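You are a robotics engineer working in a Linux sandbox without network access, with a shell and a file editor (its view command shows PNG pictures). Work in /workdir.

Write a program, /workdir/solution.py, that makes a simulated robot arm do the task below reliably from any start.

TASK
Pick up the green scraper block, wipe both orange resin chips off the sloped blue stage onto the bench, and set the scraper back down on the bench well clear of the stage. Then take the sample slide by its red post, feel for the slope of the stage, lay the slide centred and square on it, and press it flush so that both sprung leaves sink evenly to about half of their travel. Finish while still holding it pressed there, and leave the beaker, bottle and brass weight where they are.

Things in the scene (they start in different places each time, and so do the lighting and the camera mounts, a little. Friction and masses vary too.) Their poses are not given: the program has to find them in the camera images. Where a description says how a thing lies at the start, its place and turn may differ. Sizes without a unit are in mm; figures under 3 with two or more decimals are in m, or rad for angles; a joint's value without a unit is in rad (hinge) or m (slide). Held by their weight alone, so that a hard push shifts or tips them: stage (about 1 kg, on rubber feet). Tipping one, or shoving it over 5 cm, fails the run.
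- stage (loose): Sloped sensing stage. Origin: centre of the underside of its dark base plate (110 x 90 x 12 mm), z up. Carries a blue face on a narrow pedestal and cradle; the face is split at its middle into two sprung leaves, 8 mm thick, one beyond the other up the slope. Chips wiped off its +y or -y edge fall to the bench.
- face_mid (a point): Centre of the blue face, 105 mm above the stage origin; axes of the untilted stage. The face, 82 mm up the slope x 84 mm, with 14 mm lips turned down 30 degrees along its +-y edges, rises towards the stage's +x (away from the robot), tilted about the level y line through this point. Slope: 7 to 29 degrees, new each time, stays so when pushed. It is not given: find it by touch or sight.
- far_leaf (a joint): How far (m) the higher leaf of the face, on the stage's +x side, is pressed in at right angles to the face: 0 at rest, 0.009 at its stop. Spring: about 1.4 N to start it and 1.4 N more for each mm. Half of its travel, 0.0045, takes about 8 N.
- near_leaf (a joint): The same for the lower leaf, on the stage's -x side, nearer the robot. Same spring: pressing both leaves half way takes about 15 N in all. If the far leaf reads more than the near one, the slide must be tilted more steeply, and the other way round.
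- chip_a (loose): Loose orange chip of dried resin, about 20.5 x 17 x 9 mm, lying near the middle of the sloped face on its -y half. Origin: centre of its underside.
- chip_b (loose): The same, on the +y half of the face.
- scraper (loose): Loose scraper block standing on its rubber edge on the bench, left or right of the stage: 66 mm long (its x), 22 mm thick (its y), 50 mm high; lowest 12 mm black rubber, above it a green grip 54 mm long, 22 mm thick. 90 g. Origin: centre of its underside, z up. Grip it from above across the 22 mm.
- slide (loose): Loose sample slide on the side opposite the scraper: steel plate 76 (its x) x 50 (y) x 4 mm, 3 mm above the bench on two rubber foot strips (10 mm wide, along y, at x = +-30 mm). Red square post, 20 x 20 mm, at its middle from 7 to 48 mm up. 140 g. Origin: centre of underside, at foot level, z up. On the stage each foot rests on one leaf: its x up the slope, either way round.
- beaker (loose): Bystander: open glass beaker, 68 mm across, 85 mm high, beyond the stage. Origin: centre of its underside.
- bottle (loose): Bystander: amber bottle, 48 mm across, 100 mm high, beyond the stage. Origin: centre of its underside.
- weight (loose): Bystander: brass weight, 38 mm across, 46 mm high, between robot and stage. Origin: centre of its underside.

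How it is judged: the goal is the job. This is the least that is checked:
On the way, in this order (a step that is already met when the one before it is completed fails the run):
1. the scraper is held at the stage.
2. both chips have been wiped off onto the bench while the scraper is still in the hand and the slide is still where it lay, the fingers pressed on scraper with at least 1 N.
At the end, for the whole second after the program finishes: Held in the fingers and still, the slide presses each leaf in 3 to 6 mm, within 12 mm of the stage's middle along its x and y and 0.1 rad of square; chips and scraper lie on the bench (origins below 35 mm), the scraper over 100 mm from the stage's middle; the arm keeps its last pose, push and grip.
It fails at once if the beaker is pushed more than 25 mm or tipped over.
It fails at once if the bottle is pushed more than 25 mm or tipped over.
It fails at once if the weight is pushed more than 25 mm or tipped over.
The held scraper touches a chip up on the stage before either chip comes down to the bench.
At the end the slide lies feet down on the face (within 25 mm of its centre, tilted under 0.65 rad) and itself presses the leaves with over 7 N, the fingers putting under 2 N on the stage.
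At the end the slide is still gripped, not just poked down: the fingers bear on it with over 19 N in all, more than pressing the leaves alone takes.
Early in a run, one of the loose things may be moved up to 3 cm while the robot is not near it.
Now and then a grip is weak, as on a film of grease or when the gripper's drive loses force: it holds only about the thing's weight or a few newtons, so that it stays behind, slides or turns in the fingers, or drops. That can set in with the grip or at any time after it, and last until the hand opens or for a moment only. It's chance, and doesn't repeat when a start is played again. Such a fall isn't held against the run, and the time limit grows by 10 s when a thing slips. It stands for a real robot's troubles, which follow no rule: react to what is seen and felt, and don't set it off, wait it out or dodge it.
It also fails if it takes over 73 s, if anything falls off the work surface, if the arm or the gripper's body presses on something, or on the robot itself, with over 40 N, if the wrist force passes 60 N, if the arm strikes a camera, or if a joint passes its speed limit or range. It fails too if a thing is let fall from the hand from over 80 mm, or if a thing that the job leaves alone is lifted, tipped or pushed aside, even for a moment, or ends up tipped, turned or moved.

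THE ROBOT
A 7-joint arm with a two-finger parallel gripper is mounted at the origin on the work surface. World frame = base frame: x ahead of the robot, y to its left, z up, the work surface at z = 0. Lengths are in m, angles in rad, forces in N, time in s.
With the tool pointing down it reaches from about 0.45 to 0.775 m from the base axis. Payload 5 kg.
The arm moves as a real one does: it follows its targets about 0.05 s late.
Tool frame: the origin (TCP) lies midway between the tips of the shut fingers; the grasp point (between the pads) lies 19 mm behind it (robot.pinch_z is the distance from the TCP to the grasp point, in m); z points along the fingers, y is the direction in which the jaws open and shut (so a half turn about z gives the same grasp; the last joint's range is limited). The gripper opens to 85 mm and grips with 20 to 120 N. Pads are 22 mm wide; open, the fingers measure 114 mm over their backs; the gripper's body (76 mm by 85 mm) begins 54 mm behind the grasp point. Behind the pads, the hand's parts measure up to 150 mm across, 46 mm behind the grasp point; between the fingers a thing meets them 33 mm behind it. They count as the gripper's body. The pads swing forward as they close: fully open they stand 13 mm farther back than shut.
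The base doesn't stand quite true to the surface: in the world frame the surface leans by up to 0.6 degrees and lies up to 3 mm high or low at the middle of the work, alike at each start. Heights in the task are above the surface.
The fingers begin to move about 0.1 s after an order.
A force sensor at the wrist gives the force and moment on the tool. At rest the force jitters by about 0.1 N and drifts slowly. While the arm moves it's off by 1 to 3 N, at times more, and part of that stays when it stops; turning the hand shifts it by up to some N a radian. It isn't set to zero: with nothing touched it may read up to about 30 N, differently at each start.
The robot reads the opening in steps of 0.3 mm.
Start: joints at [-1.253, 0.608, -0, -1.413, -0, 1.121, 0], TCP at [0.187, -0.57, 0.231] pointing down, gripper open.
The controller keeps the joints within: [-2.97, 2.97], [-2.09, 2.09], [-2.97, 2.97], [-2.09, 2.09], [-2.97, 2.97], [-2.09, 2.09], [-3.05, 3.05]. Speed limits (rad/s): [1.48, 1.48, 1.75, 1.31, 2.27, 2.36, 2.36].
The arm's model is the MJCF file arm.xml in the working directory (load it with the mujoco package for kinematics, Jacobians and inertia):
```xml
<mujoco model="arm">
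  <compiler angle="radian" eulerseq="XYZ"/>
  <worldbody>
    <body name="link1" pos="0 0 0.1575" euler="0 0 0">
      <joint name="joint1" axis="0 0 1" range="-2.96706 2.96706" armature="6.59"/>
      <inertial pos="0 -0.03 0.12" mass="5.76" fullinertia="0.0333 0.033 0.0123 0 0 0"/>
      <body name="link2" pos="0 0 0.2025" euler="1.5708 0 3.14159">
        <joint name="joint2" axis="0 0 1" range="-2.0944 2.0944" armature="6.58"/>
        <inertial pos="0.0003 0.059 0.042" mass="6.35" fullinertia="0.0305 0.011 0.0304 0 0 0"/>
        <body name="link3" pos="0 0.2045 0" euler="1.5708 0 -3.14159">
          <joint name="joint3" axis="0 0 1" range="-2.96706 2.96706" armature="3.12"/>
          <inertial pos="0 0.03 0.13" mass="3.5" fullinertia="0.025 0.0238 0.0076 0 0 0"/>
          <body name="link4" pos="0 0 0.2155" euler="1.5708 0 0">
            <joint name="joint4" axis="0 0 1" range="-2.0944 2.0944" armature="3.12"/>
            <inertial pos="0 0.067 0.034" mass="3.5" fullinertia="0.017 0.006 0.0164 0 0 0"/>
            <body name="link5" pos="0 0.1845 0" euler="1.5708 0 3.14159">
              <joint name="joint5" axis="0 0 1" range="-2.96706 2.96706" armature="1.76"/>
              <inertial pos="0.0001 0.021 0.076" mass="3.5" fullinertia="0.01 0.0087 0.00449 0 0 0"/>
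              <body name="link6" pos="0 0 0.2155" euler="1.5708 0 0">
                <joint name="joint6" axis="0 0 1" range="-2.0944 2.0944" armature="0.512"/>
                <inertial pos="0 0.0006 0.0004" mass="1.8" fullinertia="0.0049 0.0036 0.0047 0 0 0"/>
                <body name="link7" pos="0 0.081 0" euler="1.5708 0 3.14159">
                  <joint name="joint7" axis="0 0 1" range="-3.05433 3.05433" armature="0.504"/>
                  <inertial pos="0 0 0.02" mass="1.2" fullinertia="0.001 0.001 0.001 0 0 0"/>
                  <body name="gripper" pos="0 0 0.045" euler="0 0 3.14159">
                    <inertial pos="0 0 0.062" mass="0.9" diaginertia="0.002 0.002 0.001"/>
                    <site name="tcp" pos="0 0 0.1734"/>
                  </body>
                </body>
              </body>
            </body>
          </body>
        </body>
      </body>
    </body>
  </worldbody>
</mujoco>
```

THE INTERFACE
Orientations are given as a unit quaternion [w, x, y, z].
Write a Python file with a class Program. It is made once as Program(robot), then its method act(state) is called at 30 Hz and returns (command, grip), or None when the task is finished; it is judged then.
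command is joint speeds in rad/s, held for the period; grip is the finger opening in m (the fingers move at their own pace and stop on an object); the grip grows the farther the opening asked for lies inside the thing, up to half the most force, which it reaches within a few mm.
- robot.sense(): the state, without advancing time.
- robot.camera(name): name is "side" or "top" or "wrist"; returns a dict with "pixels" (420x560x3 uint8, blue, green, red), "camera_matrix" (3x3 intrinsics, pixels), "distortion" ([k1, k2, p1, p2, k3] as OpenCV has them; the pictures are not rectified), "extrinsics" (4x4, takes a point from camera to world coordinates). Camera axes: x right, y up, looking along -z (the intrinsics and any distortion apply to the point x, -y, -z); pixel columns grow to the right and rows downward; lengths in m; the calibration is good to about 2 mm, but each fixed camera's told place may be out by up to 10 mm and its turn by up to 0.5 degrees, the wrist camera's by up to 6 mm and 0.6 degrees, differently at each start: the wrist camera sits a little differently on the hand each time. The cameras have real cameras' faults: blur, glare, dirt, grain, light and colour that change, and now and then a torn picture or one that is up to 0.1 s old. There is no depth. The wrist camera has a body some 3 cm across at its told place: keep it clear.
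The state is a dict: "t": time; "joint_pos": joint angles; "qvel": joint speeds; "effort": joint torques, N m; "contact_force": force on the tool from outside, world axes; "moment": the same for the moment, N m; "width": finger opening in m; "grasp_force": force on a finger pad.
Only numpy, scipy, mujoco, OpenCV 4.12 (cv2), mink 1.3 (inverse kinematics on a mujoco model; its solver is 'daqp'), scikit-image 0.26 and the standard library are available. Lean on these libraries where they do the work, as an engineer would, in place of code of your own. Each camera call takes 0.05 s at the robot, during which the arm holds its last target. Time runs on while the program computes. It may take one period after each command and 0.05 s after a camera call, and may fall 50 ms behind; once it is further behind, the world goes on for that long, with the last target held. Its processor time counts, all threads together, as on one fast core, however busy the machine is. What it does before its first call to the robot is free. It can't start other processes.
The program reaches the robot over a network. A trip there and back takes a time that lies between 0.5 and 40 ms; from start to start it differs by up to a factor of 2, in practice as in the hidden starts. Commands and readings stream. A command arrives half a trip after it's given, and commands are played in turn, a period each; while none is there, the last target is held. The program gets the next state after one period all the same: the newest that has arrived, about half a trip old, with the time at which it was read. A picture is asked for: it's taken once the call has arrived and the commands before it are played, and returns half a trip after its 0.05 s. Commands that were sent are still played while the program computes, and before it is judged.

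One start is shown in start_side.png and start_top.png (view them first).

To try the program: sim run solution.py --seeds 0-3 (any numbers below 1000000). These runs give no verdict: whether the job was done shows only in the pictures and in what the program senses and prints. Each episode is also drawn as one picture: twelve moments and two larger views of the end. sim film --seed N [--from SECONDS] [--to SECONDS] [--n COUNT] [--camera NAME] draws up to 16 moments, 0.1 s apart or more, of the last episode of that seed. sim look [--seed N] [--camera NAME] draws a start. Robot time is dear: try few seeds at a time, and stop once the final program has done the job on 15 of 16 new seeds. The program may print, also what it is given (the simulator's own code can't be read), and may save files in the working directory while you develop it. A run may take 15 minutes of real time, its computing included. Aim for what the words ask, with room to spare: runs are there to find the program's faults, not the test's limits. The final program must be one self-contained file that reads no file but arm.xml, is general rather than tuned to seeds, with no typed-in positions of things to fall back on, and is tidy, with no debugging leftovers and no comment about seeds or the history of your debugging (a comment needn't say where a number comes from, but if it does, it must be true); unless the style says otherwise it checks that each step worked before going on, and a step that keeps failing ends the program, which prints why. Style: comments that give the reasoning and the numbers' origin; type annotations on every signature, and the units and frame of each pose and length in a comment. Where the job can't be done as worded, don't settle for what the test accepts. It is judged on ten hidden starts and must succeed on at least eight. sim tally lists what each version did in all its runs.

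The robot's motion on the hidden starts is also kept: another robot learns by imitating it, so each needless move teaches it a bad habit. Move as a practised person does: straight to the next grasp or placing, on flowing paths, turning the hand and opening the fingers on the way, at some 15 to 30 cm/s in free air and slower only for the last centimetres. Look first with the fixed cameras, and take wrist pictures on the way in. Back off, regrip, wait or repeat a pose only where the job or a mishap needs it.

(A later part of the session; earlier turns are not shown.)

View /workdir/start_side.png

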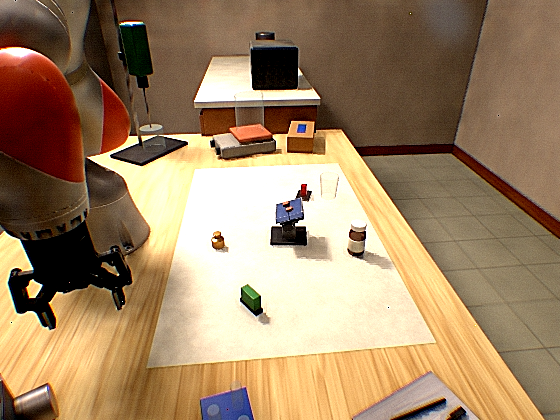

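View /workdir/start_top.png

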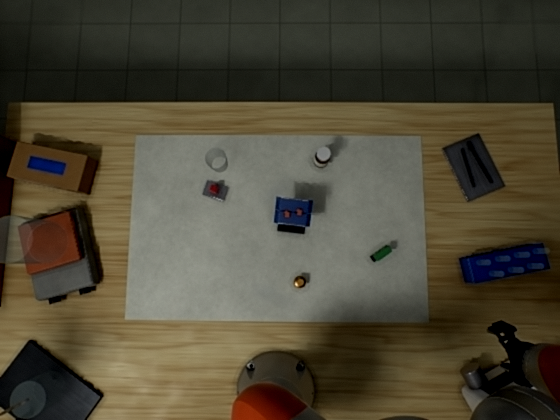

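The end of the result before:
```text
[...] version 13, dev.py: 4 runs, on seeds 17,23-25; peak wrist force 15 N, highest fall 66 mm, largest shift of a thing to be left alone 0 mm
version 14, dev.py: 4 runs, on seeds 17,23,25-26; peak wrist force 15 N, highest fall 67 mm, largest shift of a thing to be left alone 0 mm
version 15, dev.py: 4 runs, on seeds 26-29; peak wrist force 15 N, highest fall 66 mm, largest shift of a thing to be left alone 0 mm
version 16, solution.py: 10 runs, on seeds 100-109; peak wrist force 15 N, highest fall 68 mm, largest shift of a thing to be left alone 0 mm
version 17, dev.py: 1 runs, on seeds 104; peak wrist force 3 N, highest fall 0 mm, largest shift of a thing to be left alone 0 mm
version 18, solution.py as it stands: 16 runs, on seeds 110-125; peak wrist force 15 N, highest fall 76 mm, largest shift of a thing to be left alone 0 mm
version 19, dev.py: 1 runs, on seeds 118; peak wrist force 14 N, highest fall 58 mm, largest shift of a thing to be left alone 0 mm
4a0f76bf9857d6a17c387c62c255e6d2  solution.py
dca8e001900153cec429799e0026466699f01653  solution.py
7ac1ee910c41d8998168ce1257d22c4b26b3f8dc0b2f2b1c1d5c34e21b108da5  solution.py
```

```bash
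cd /workdir && sim tally --help; sim --help; ls -ltr --time-style=full-iso logs/*.txt | tail -32 | while read l; do f=$(echo $l | awk '{print $NF}'); echo "$(echo $l | awk '{print $7}' | cut -c1-8) $f $(grep '\*\*' $f | cut -c1-60 | tr '\n' '|' | cut -c1-420)"; done; sim film --seed 118 --from 8.2 --to 9.7 --n 16 --camera wrist;  sim film --seed 118 --from 10.5 --to 13.5 --n 16 --camera wrist
```

```text
usage: sim tally [-h] [program]

positional arguments:
  program

options:
  -h, --help  show this help message and exit
usage: sim [-h] {run,look,film,tally} ...

positional arguments:
  {run,look,film,tally}

options:
  -h, --help            show this help message and exit
06:11:40 logs/1778.txt 9.77 ** the face is bare|19.23 ** INJECTED drop|19.50 ** INJECTED loss|24.31 ** the slide is pressed with 15.2 N, the leaves 0.6 mm|
06:11:42 logs/1782.txt 10.50 ** the face is bare|19.50 ** INJECTED drop|19.77 ** INJECTED loss|24.16 ** the slide is pressed with 15.2 N, the leaves 0.6 mm|
06:11:46 logs/1779.txt 5.97 ** INJECTED drop|6.24 ** INJECTED loss|11.47 ** the face is bare|19.71 ** the slide has moved 4 mm and turned 0.00 rad in the|20.26 ** INJECTED drop|20.52 ** INJECTED loss|25.09 ** the slide is pressed with 15.3 N, the leaves 0.7 mm|
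06:11:49 logs/1781.txt 8.05 ** INJECTED drop|8.32 ** INJECTED loss|13.41 ** the face is bare|21.55 ** the slide has moved 5 mm and turned -0.00 rad in th|22.13 ** INJECTED drop|22.40 ** INJECTED loss|26.73 ** the slide is pressed with 15.2 N, the leaves 0.4 mm|
06:15:31 logs/22572.txt 3.76 ** the scraper is not where it was seen|4.01 ** giving up: stop after first look|
06:21:14 logs/13413.txt 9.50 ** the face is bare|21.09 ** the slide is pressed with 15.1 N, the leaves 0.8 mm|
picture: /workdir/pics/part_4_118.png
picture: /workdir/pics/part_5_118.png
```

View /workdir/pics/part_4_118.png

View /workdir/pics/part_5_118.png

```bash
cd /workdir && ls -ltr --time-style=full-iso pics/film_* | awk '{print substr($7,1,8),$NF}' | tail -70; ls -ltr --time-style=full-iso keep; cat src/inj_topple.py; sim tally dev.py
```

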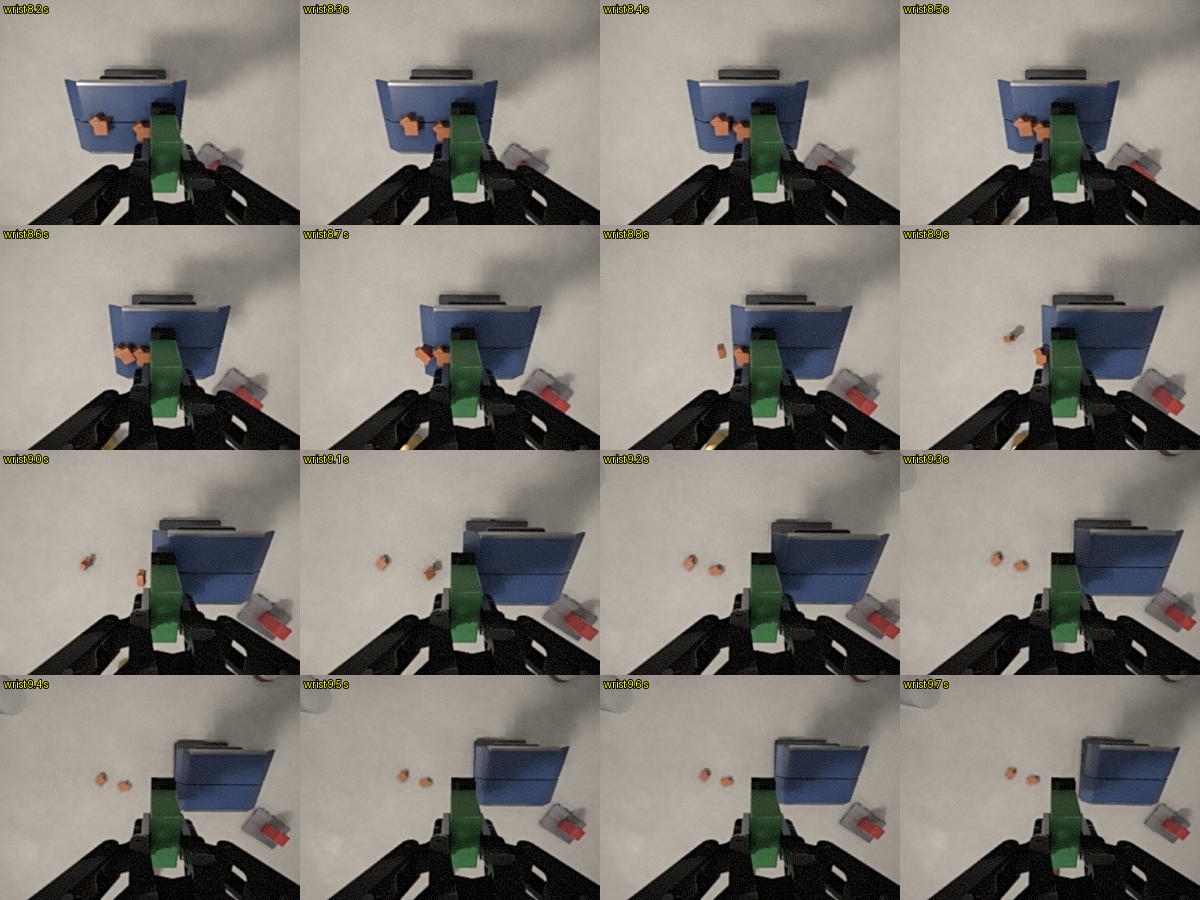

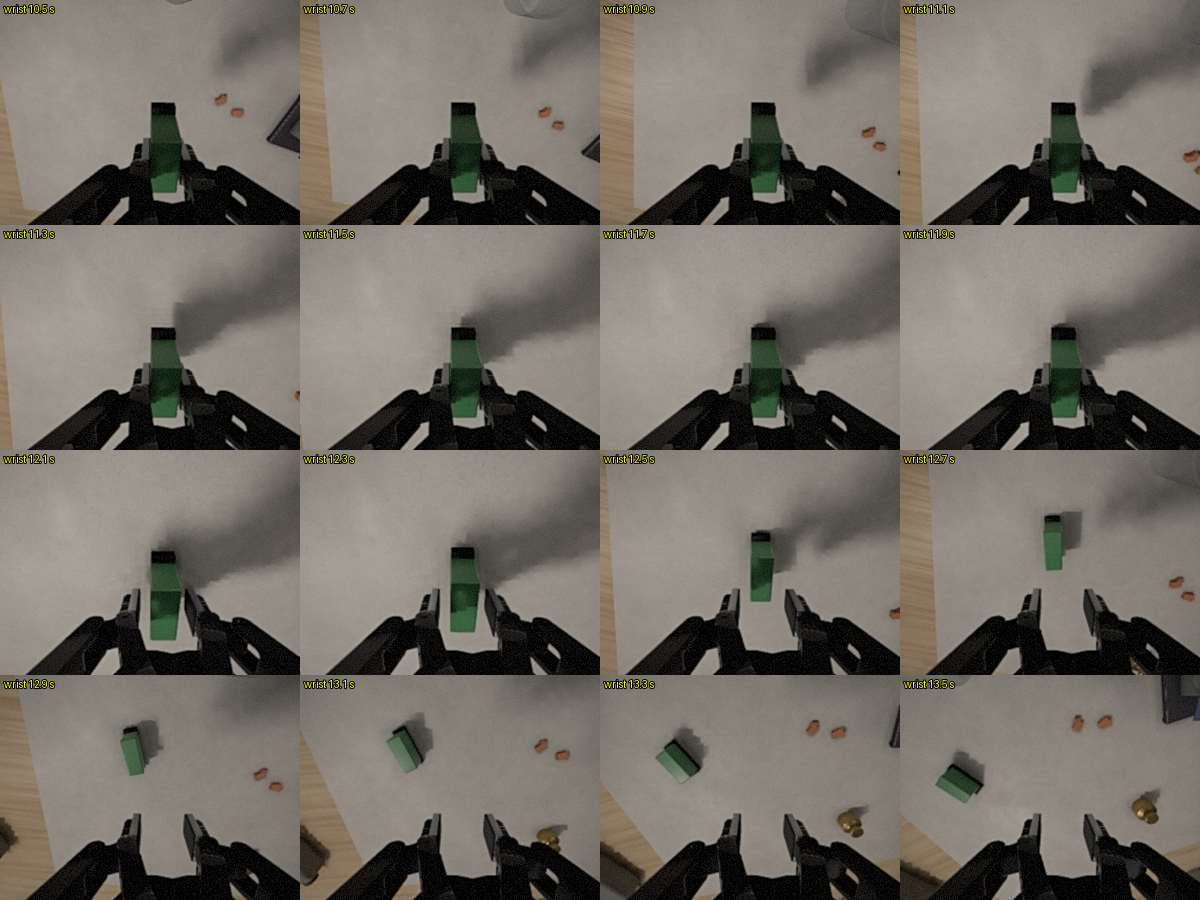

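```text
05:44:35 pics/film_24_2.png
05:44:35 pics/film_24_3.png
05:46:21 pics/film_25_1.png
05:53:50 pics/film_29_2.png
05:53:50 pics/film_29_3.png
05:53:50 pics/film_29_4.png
05:53:50 pics/film_29_5.png
05:55:40 pics/film_37_6.png
05:55:40 pics/film_37_7.png
05:55:41 pics/film_37_8.png
05:55:41 pics/film_37_9.png
05:55:44 pics/film_37_10.png
05:55:44 pics/film_37_11.png
05:55:44 pics/film_37_12.png
05:55:44 pics/film_37_13.png
05:57:34 pics/film_41_10.png
05:57:34 pics/film_41_14.png
05:57:34 pics/film_41_15.png
05:57:34 pics/film_41_16.png
05:59:29 pics/film_43_17.png
05:59:29 pics/film_43_18.png
06:00:21 pics/film_47_19.png
06:00:21 pics/film_47_20.png
06:00:21 pics/film_47_21.png
06:00:21 pics/film_47_22.png
06:02:28 pics/film_49_17.png
06:02:28 pics/film_49_18.png
06:03:15 pics/film_51_21.png
06:03:15 pics/film_51_22.png
06:04:20 pics/film_52_17.png
06:06:24 pics/film_56_17.png
06:06:24 pics/film_56_23.png
06:06:24 pics/film_56_24.png
06:06:24 pics/film_56_25.png
06:09:02 pics/film_60_17.png
06:09:02 pics/film_60_23.png
06:09:02 pics/film_60_25.png
06:09:02 pics/film_60_26.png
06:11:53 pics/film_64_26.png
06:11:53 pics/film_64_27.png
06:11:53 pics/film_64_28.png
06:11:53 pics/film_64_29.png
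06:13:24 pics/film_68_100.png
06:13:24 pics/film_68_101.png
06:13:25 pics/film_68_102.png
06:13:25 pics/film_68_103.png
06:14:36 pics/film_74_104.png
06:14:36 pics/film_74_105.png
06:14:36 pics/film_74_106.png
06:14:36 pics/film_74_107.png
06:14:38 pics/film_74_108.png
06:14:38 pics/film_74_109.png
06:15:33 pics/film_75_104.png
06:17:53 pics/film_81_110.png
06:17:53 pics/film_81_111.png
06:17:53 pics/film_81_112.png
06:17:53 pics/film_81_113.png
06:17:55 pics/film_81_114.png
06:17:55 pics/film_81_115.png
06:19:07 pics/film_86_116.png
06:19:07 pics/film_86_117.png
06:19:07 pics/film_86_118.png
06:19:07 pics/film_86_119.png
06:19:09 pics/film_86_120.png
06:20:46 pics/film_91_121.png
06:20:46 pics/film_91_122.png
06:20:46 pics/film_91_123.png
06:20:46 pics/film_91_124.png
06:20:48 pics/film_91_125.png
06:21:17 pics/film_92_118.png
total 351616
-rw-r--r-- 1 agent agent 25115952 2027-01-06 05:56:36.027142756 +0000 22573.pkl
-rw-r--r-- 1 agent agent 28439630 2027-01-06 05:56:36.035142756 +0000 22574.pkl
-rw-r--r-- 1 agent agent 25124868 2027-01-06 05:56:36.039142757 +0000 22575.pkl
-rw-r--r-- 1 agent agent 33451858 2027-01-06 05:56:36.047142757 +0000 22576.pkl
-rw-r--r-- 1 agent agent 45030007 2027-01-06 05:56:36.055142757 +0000 23964.pkl
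-rw-r--r-- 1 agent agent 26806731 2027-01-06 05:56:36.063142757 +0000 24020.pkl
-rw-r--r-- 1 agent agent 25074782 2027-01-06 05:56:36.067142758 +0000 24024.pkl
-rw-r--r-- 1 agent agent 25103169 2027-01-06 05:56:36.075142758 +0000 25460.pkl
-rw-r--r-- 1 agent agent 31887332 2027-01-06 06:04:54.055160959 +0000 21276.pkl
-rw-r--r-- 1 agent agent  8855456 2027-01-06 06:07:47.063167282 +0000 23817.pkl
-rw-r--r-- 1 agent agent 10774477 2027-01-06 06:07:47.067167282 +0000 23818.pkl
-rw-r--r-- 1 agent agent  8888621 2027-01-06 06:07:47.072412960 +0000 23819.pkl
-rw-r--r-- 1 agent agent  8870234 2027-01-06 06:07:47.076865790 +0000 23821.pkl
-rw-r--r-- 1 agent agent  9829225 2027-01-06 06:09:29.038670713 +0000 28930.pkl
-rw-r--r-- 1 agent agent 10782548 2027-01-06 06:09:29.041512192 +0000 28931.pkl
-rw-r--r-- 1 agent agent 19472197 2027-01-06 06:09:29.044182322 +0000 28933.pkl
-rw-r--r-- 1 agent agent 11720916 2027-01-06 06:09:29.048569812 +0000 28934.pkl
-rw-r--r-- 1 agent agent  4799641 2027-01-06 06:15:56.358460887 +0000 g104.pkl
class Program(Program):
    done=()
    def pick_up(s,name):
        if name in s.done: return (yield from super().pick_up(name))
        s.done+=(name,)
        thing,place=s.resting.pop(name)
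        yield from s.glide(s.route(np.r_[place[:2],.13,azimuth(place),0],.17));yield from s.wait(lambda:0,.2)
        f,_=locate_thing(s.wrist_view(),thing,place,.09);s.homes[name]=f;x=thing.crosswise();opts=[]
        for k in(1,-1):
          for sg in (1,-1):
            sl=sg*.6;o=apply(frame(0,0,.0187,0,sl),[0,0,-.04]);g=np.array([o[0],o[2],sl]);p=f+[0,0,0,k*np.pi/2,0]
            for yaw in np.arange(8)*np.pi/4:
              q=np.r_[f[:2],thing.lying_height+.012,yaw,sg*(1.35 if name=='scraper' else 1.6)]
              opts.append((s.awkwardness(x,hand_for(p,g))+s.awkwardness(x,hand_for(q,g))+np.random.default_rng(int(f[0]*1e5)+len(opts)).random()*2,p,q,g))
        _,p,q,g=min(opts,key=lambda o:o[0]);s.opening=x.thickness+.018
        h=hand_for(p,g);yield from s.glide([at_height(h,.12),h]);yield from s.grip(x,g)
        yield from s.glide(s.route(hand_for(q,g),.15));yield from s.let_go(x);yield from s.wait(lambda:0,.4)
        raise Mishap('INJECTED topple')
versions 1-7: 41 runs
version 8, dev.py: 2 runs, on seeds 17-18; peak wrist force 14 N, highest fall 3 mm, largest shift of a thing to be left alone 0 mm
version 9, dev.py: 4 runs, on seeds 19-22; peak wrist force 48 N, highest fall 135 mm, largest shift of a thing to be left alone 0 mm
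version 10, dev.py: 2 runs, on seeds 17-18; peak wrist force 14 N, highest fall 56 mm, largest shift of a thing to be left alone 0 mm
version 11, dev.py: 2 runs, on seeds 21-22; peak wrist force 16 N, highest fall 123 mm, largest shift of a thing to be left alone 5 mm
version 12, dev.py: 1 runs, on seeds 17; peak wrist force 5 N, highest fall 0 mm, largest shift of a thing to be left alone 0 mm
version 13, dev.py: 4 runs, on seeds 17,23-25; peak wrist force 15 N, highest fall 66 mm, largest shift of a thing to be left alone 0 mm
version 14, dev.py: 4 runs, on seeds 17,23,25-26; peak wrist force 15 N, highest fall 67 mm, largest shift of a thing to be left alone 0 mm
version 15, dev.py: 4 runs, on seeds 26-29; peak wrist force 15 N, highest fall 66 mm, largest shift of a thing to be left alone 0 mm
version 16, solution.py: 10 runs, on seeds 100-109; peak wrist force 15 N, highest fall 68 mm, largest shift of a thing to be left alone 0 mm
version 17, dev.py: 1 runs, on seeds 104; peak wrist force 3 N, highest fall 0 mm, largest shift of a thing to be left alone 0 mm
version 18, solution.py: 16 runs, on seeds 110-125; peak wrist force 15 N, highest fall 76 mm, largest shift of a thing to be left alone 0 mm
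version 19, dev.py as it stands: 1 runs, on seeds 118; peak wrist force 14 N, highest fall 58 mm, largest shift of a thing to be left alone 0 mm
```

```bash
cd /workdir && sim film --seed 123 --from 13.0 --to 17.5 --n 9 --camera wrist; sim film --seed 125 --from 9.3 --to 14.5 --n 9 --camera wrist; sim film --seed 21 --n 16 --camera top; sim film --seed 22 --n 16 --camera top
```

```text
picture: /workdir/pics/part_6_123.png
picture: /workdir/pics/part_7_125.png
picture: /workdir/pics/part_8_21.png
picture: /workdir/pics/part_9_22.png
```

View /workdir/pics/part_6_123.png

View /workdir/pics/part_7_125.png

View /workdir/pics/part_8_21.png

View /workdir/pics/part_9_22.png

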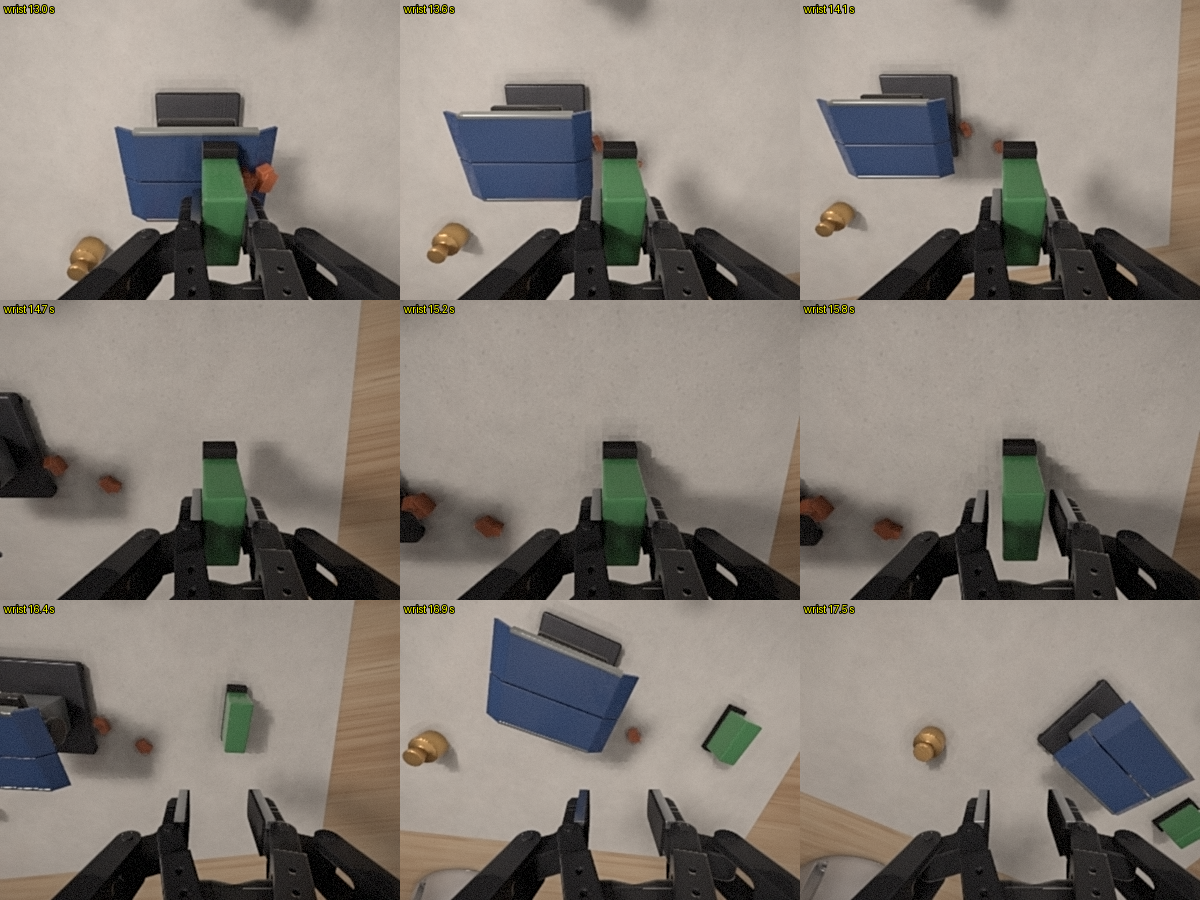

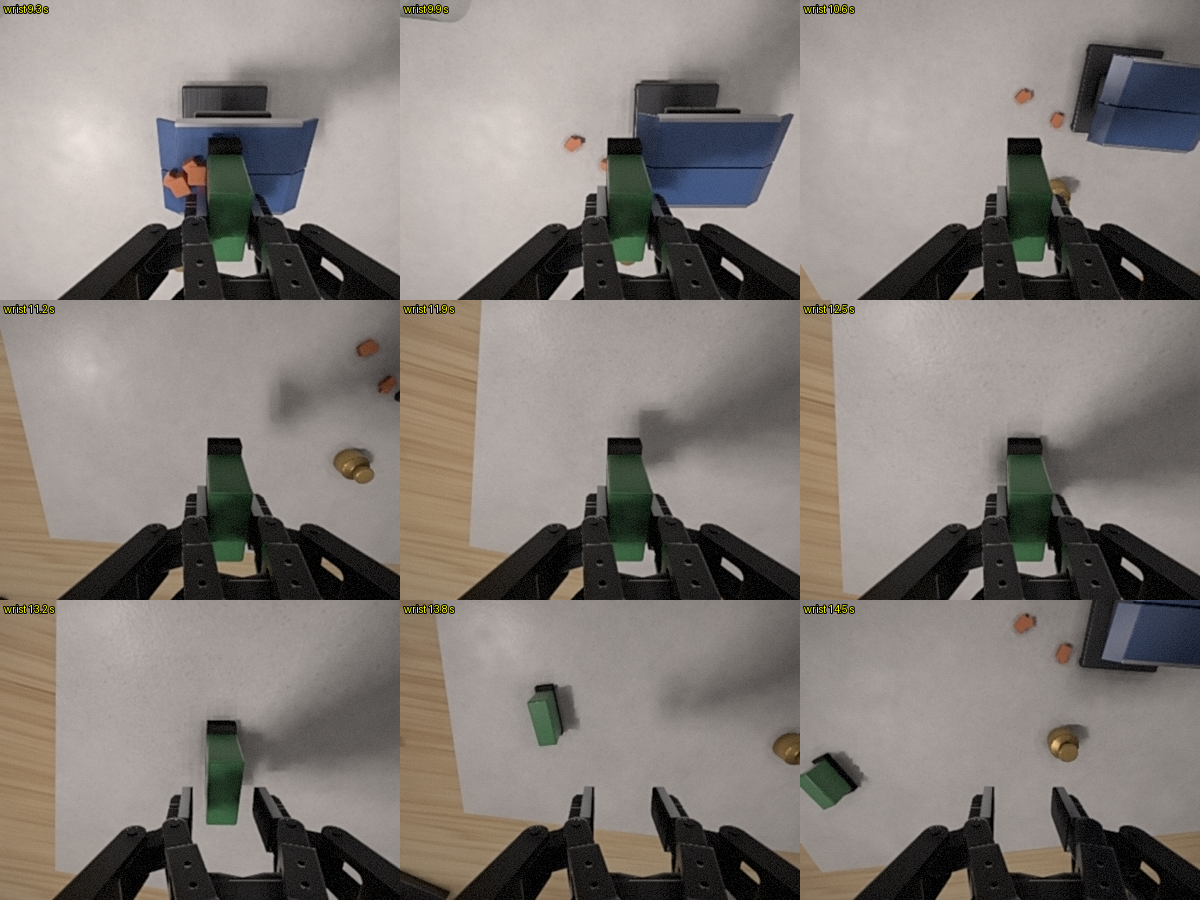

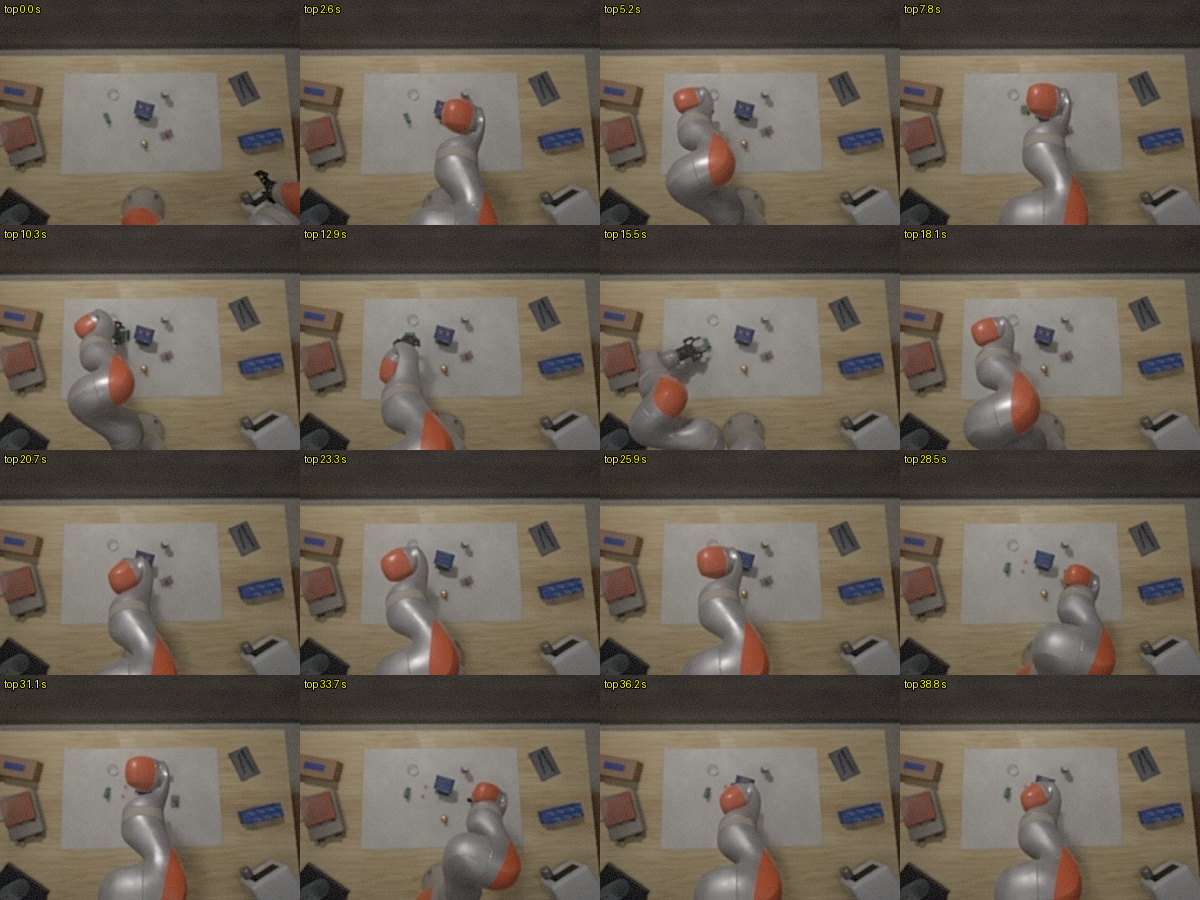

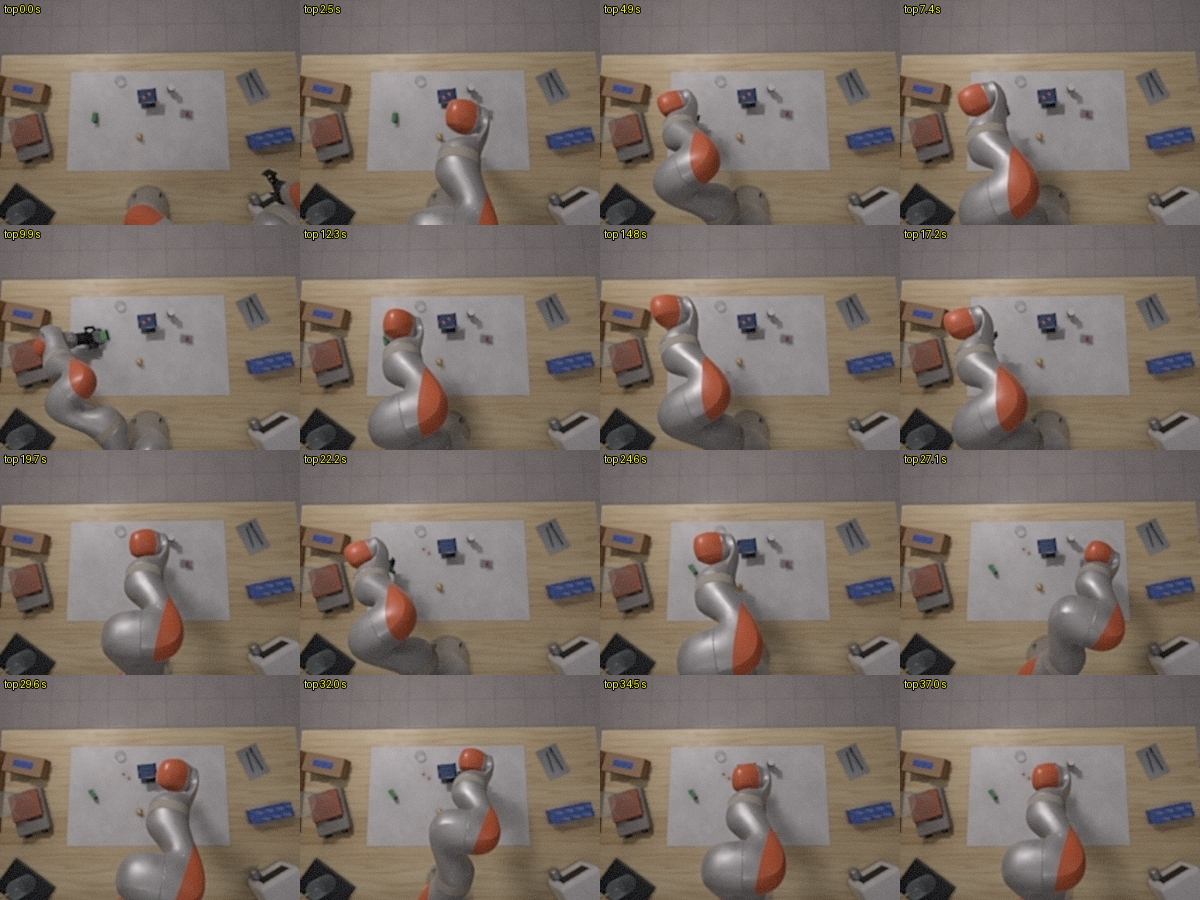

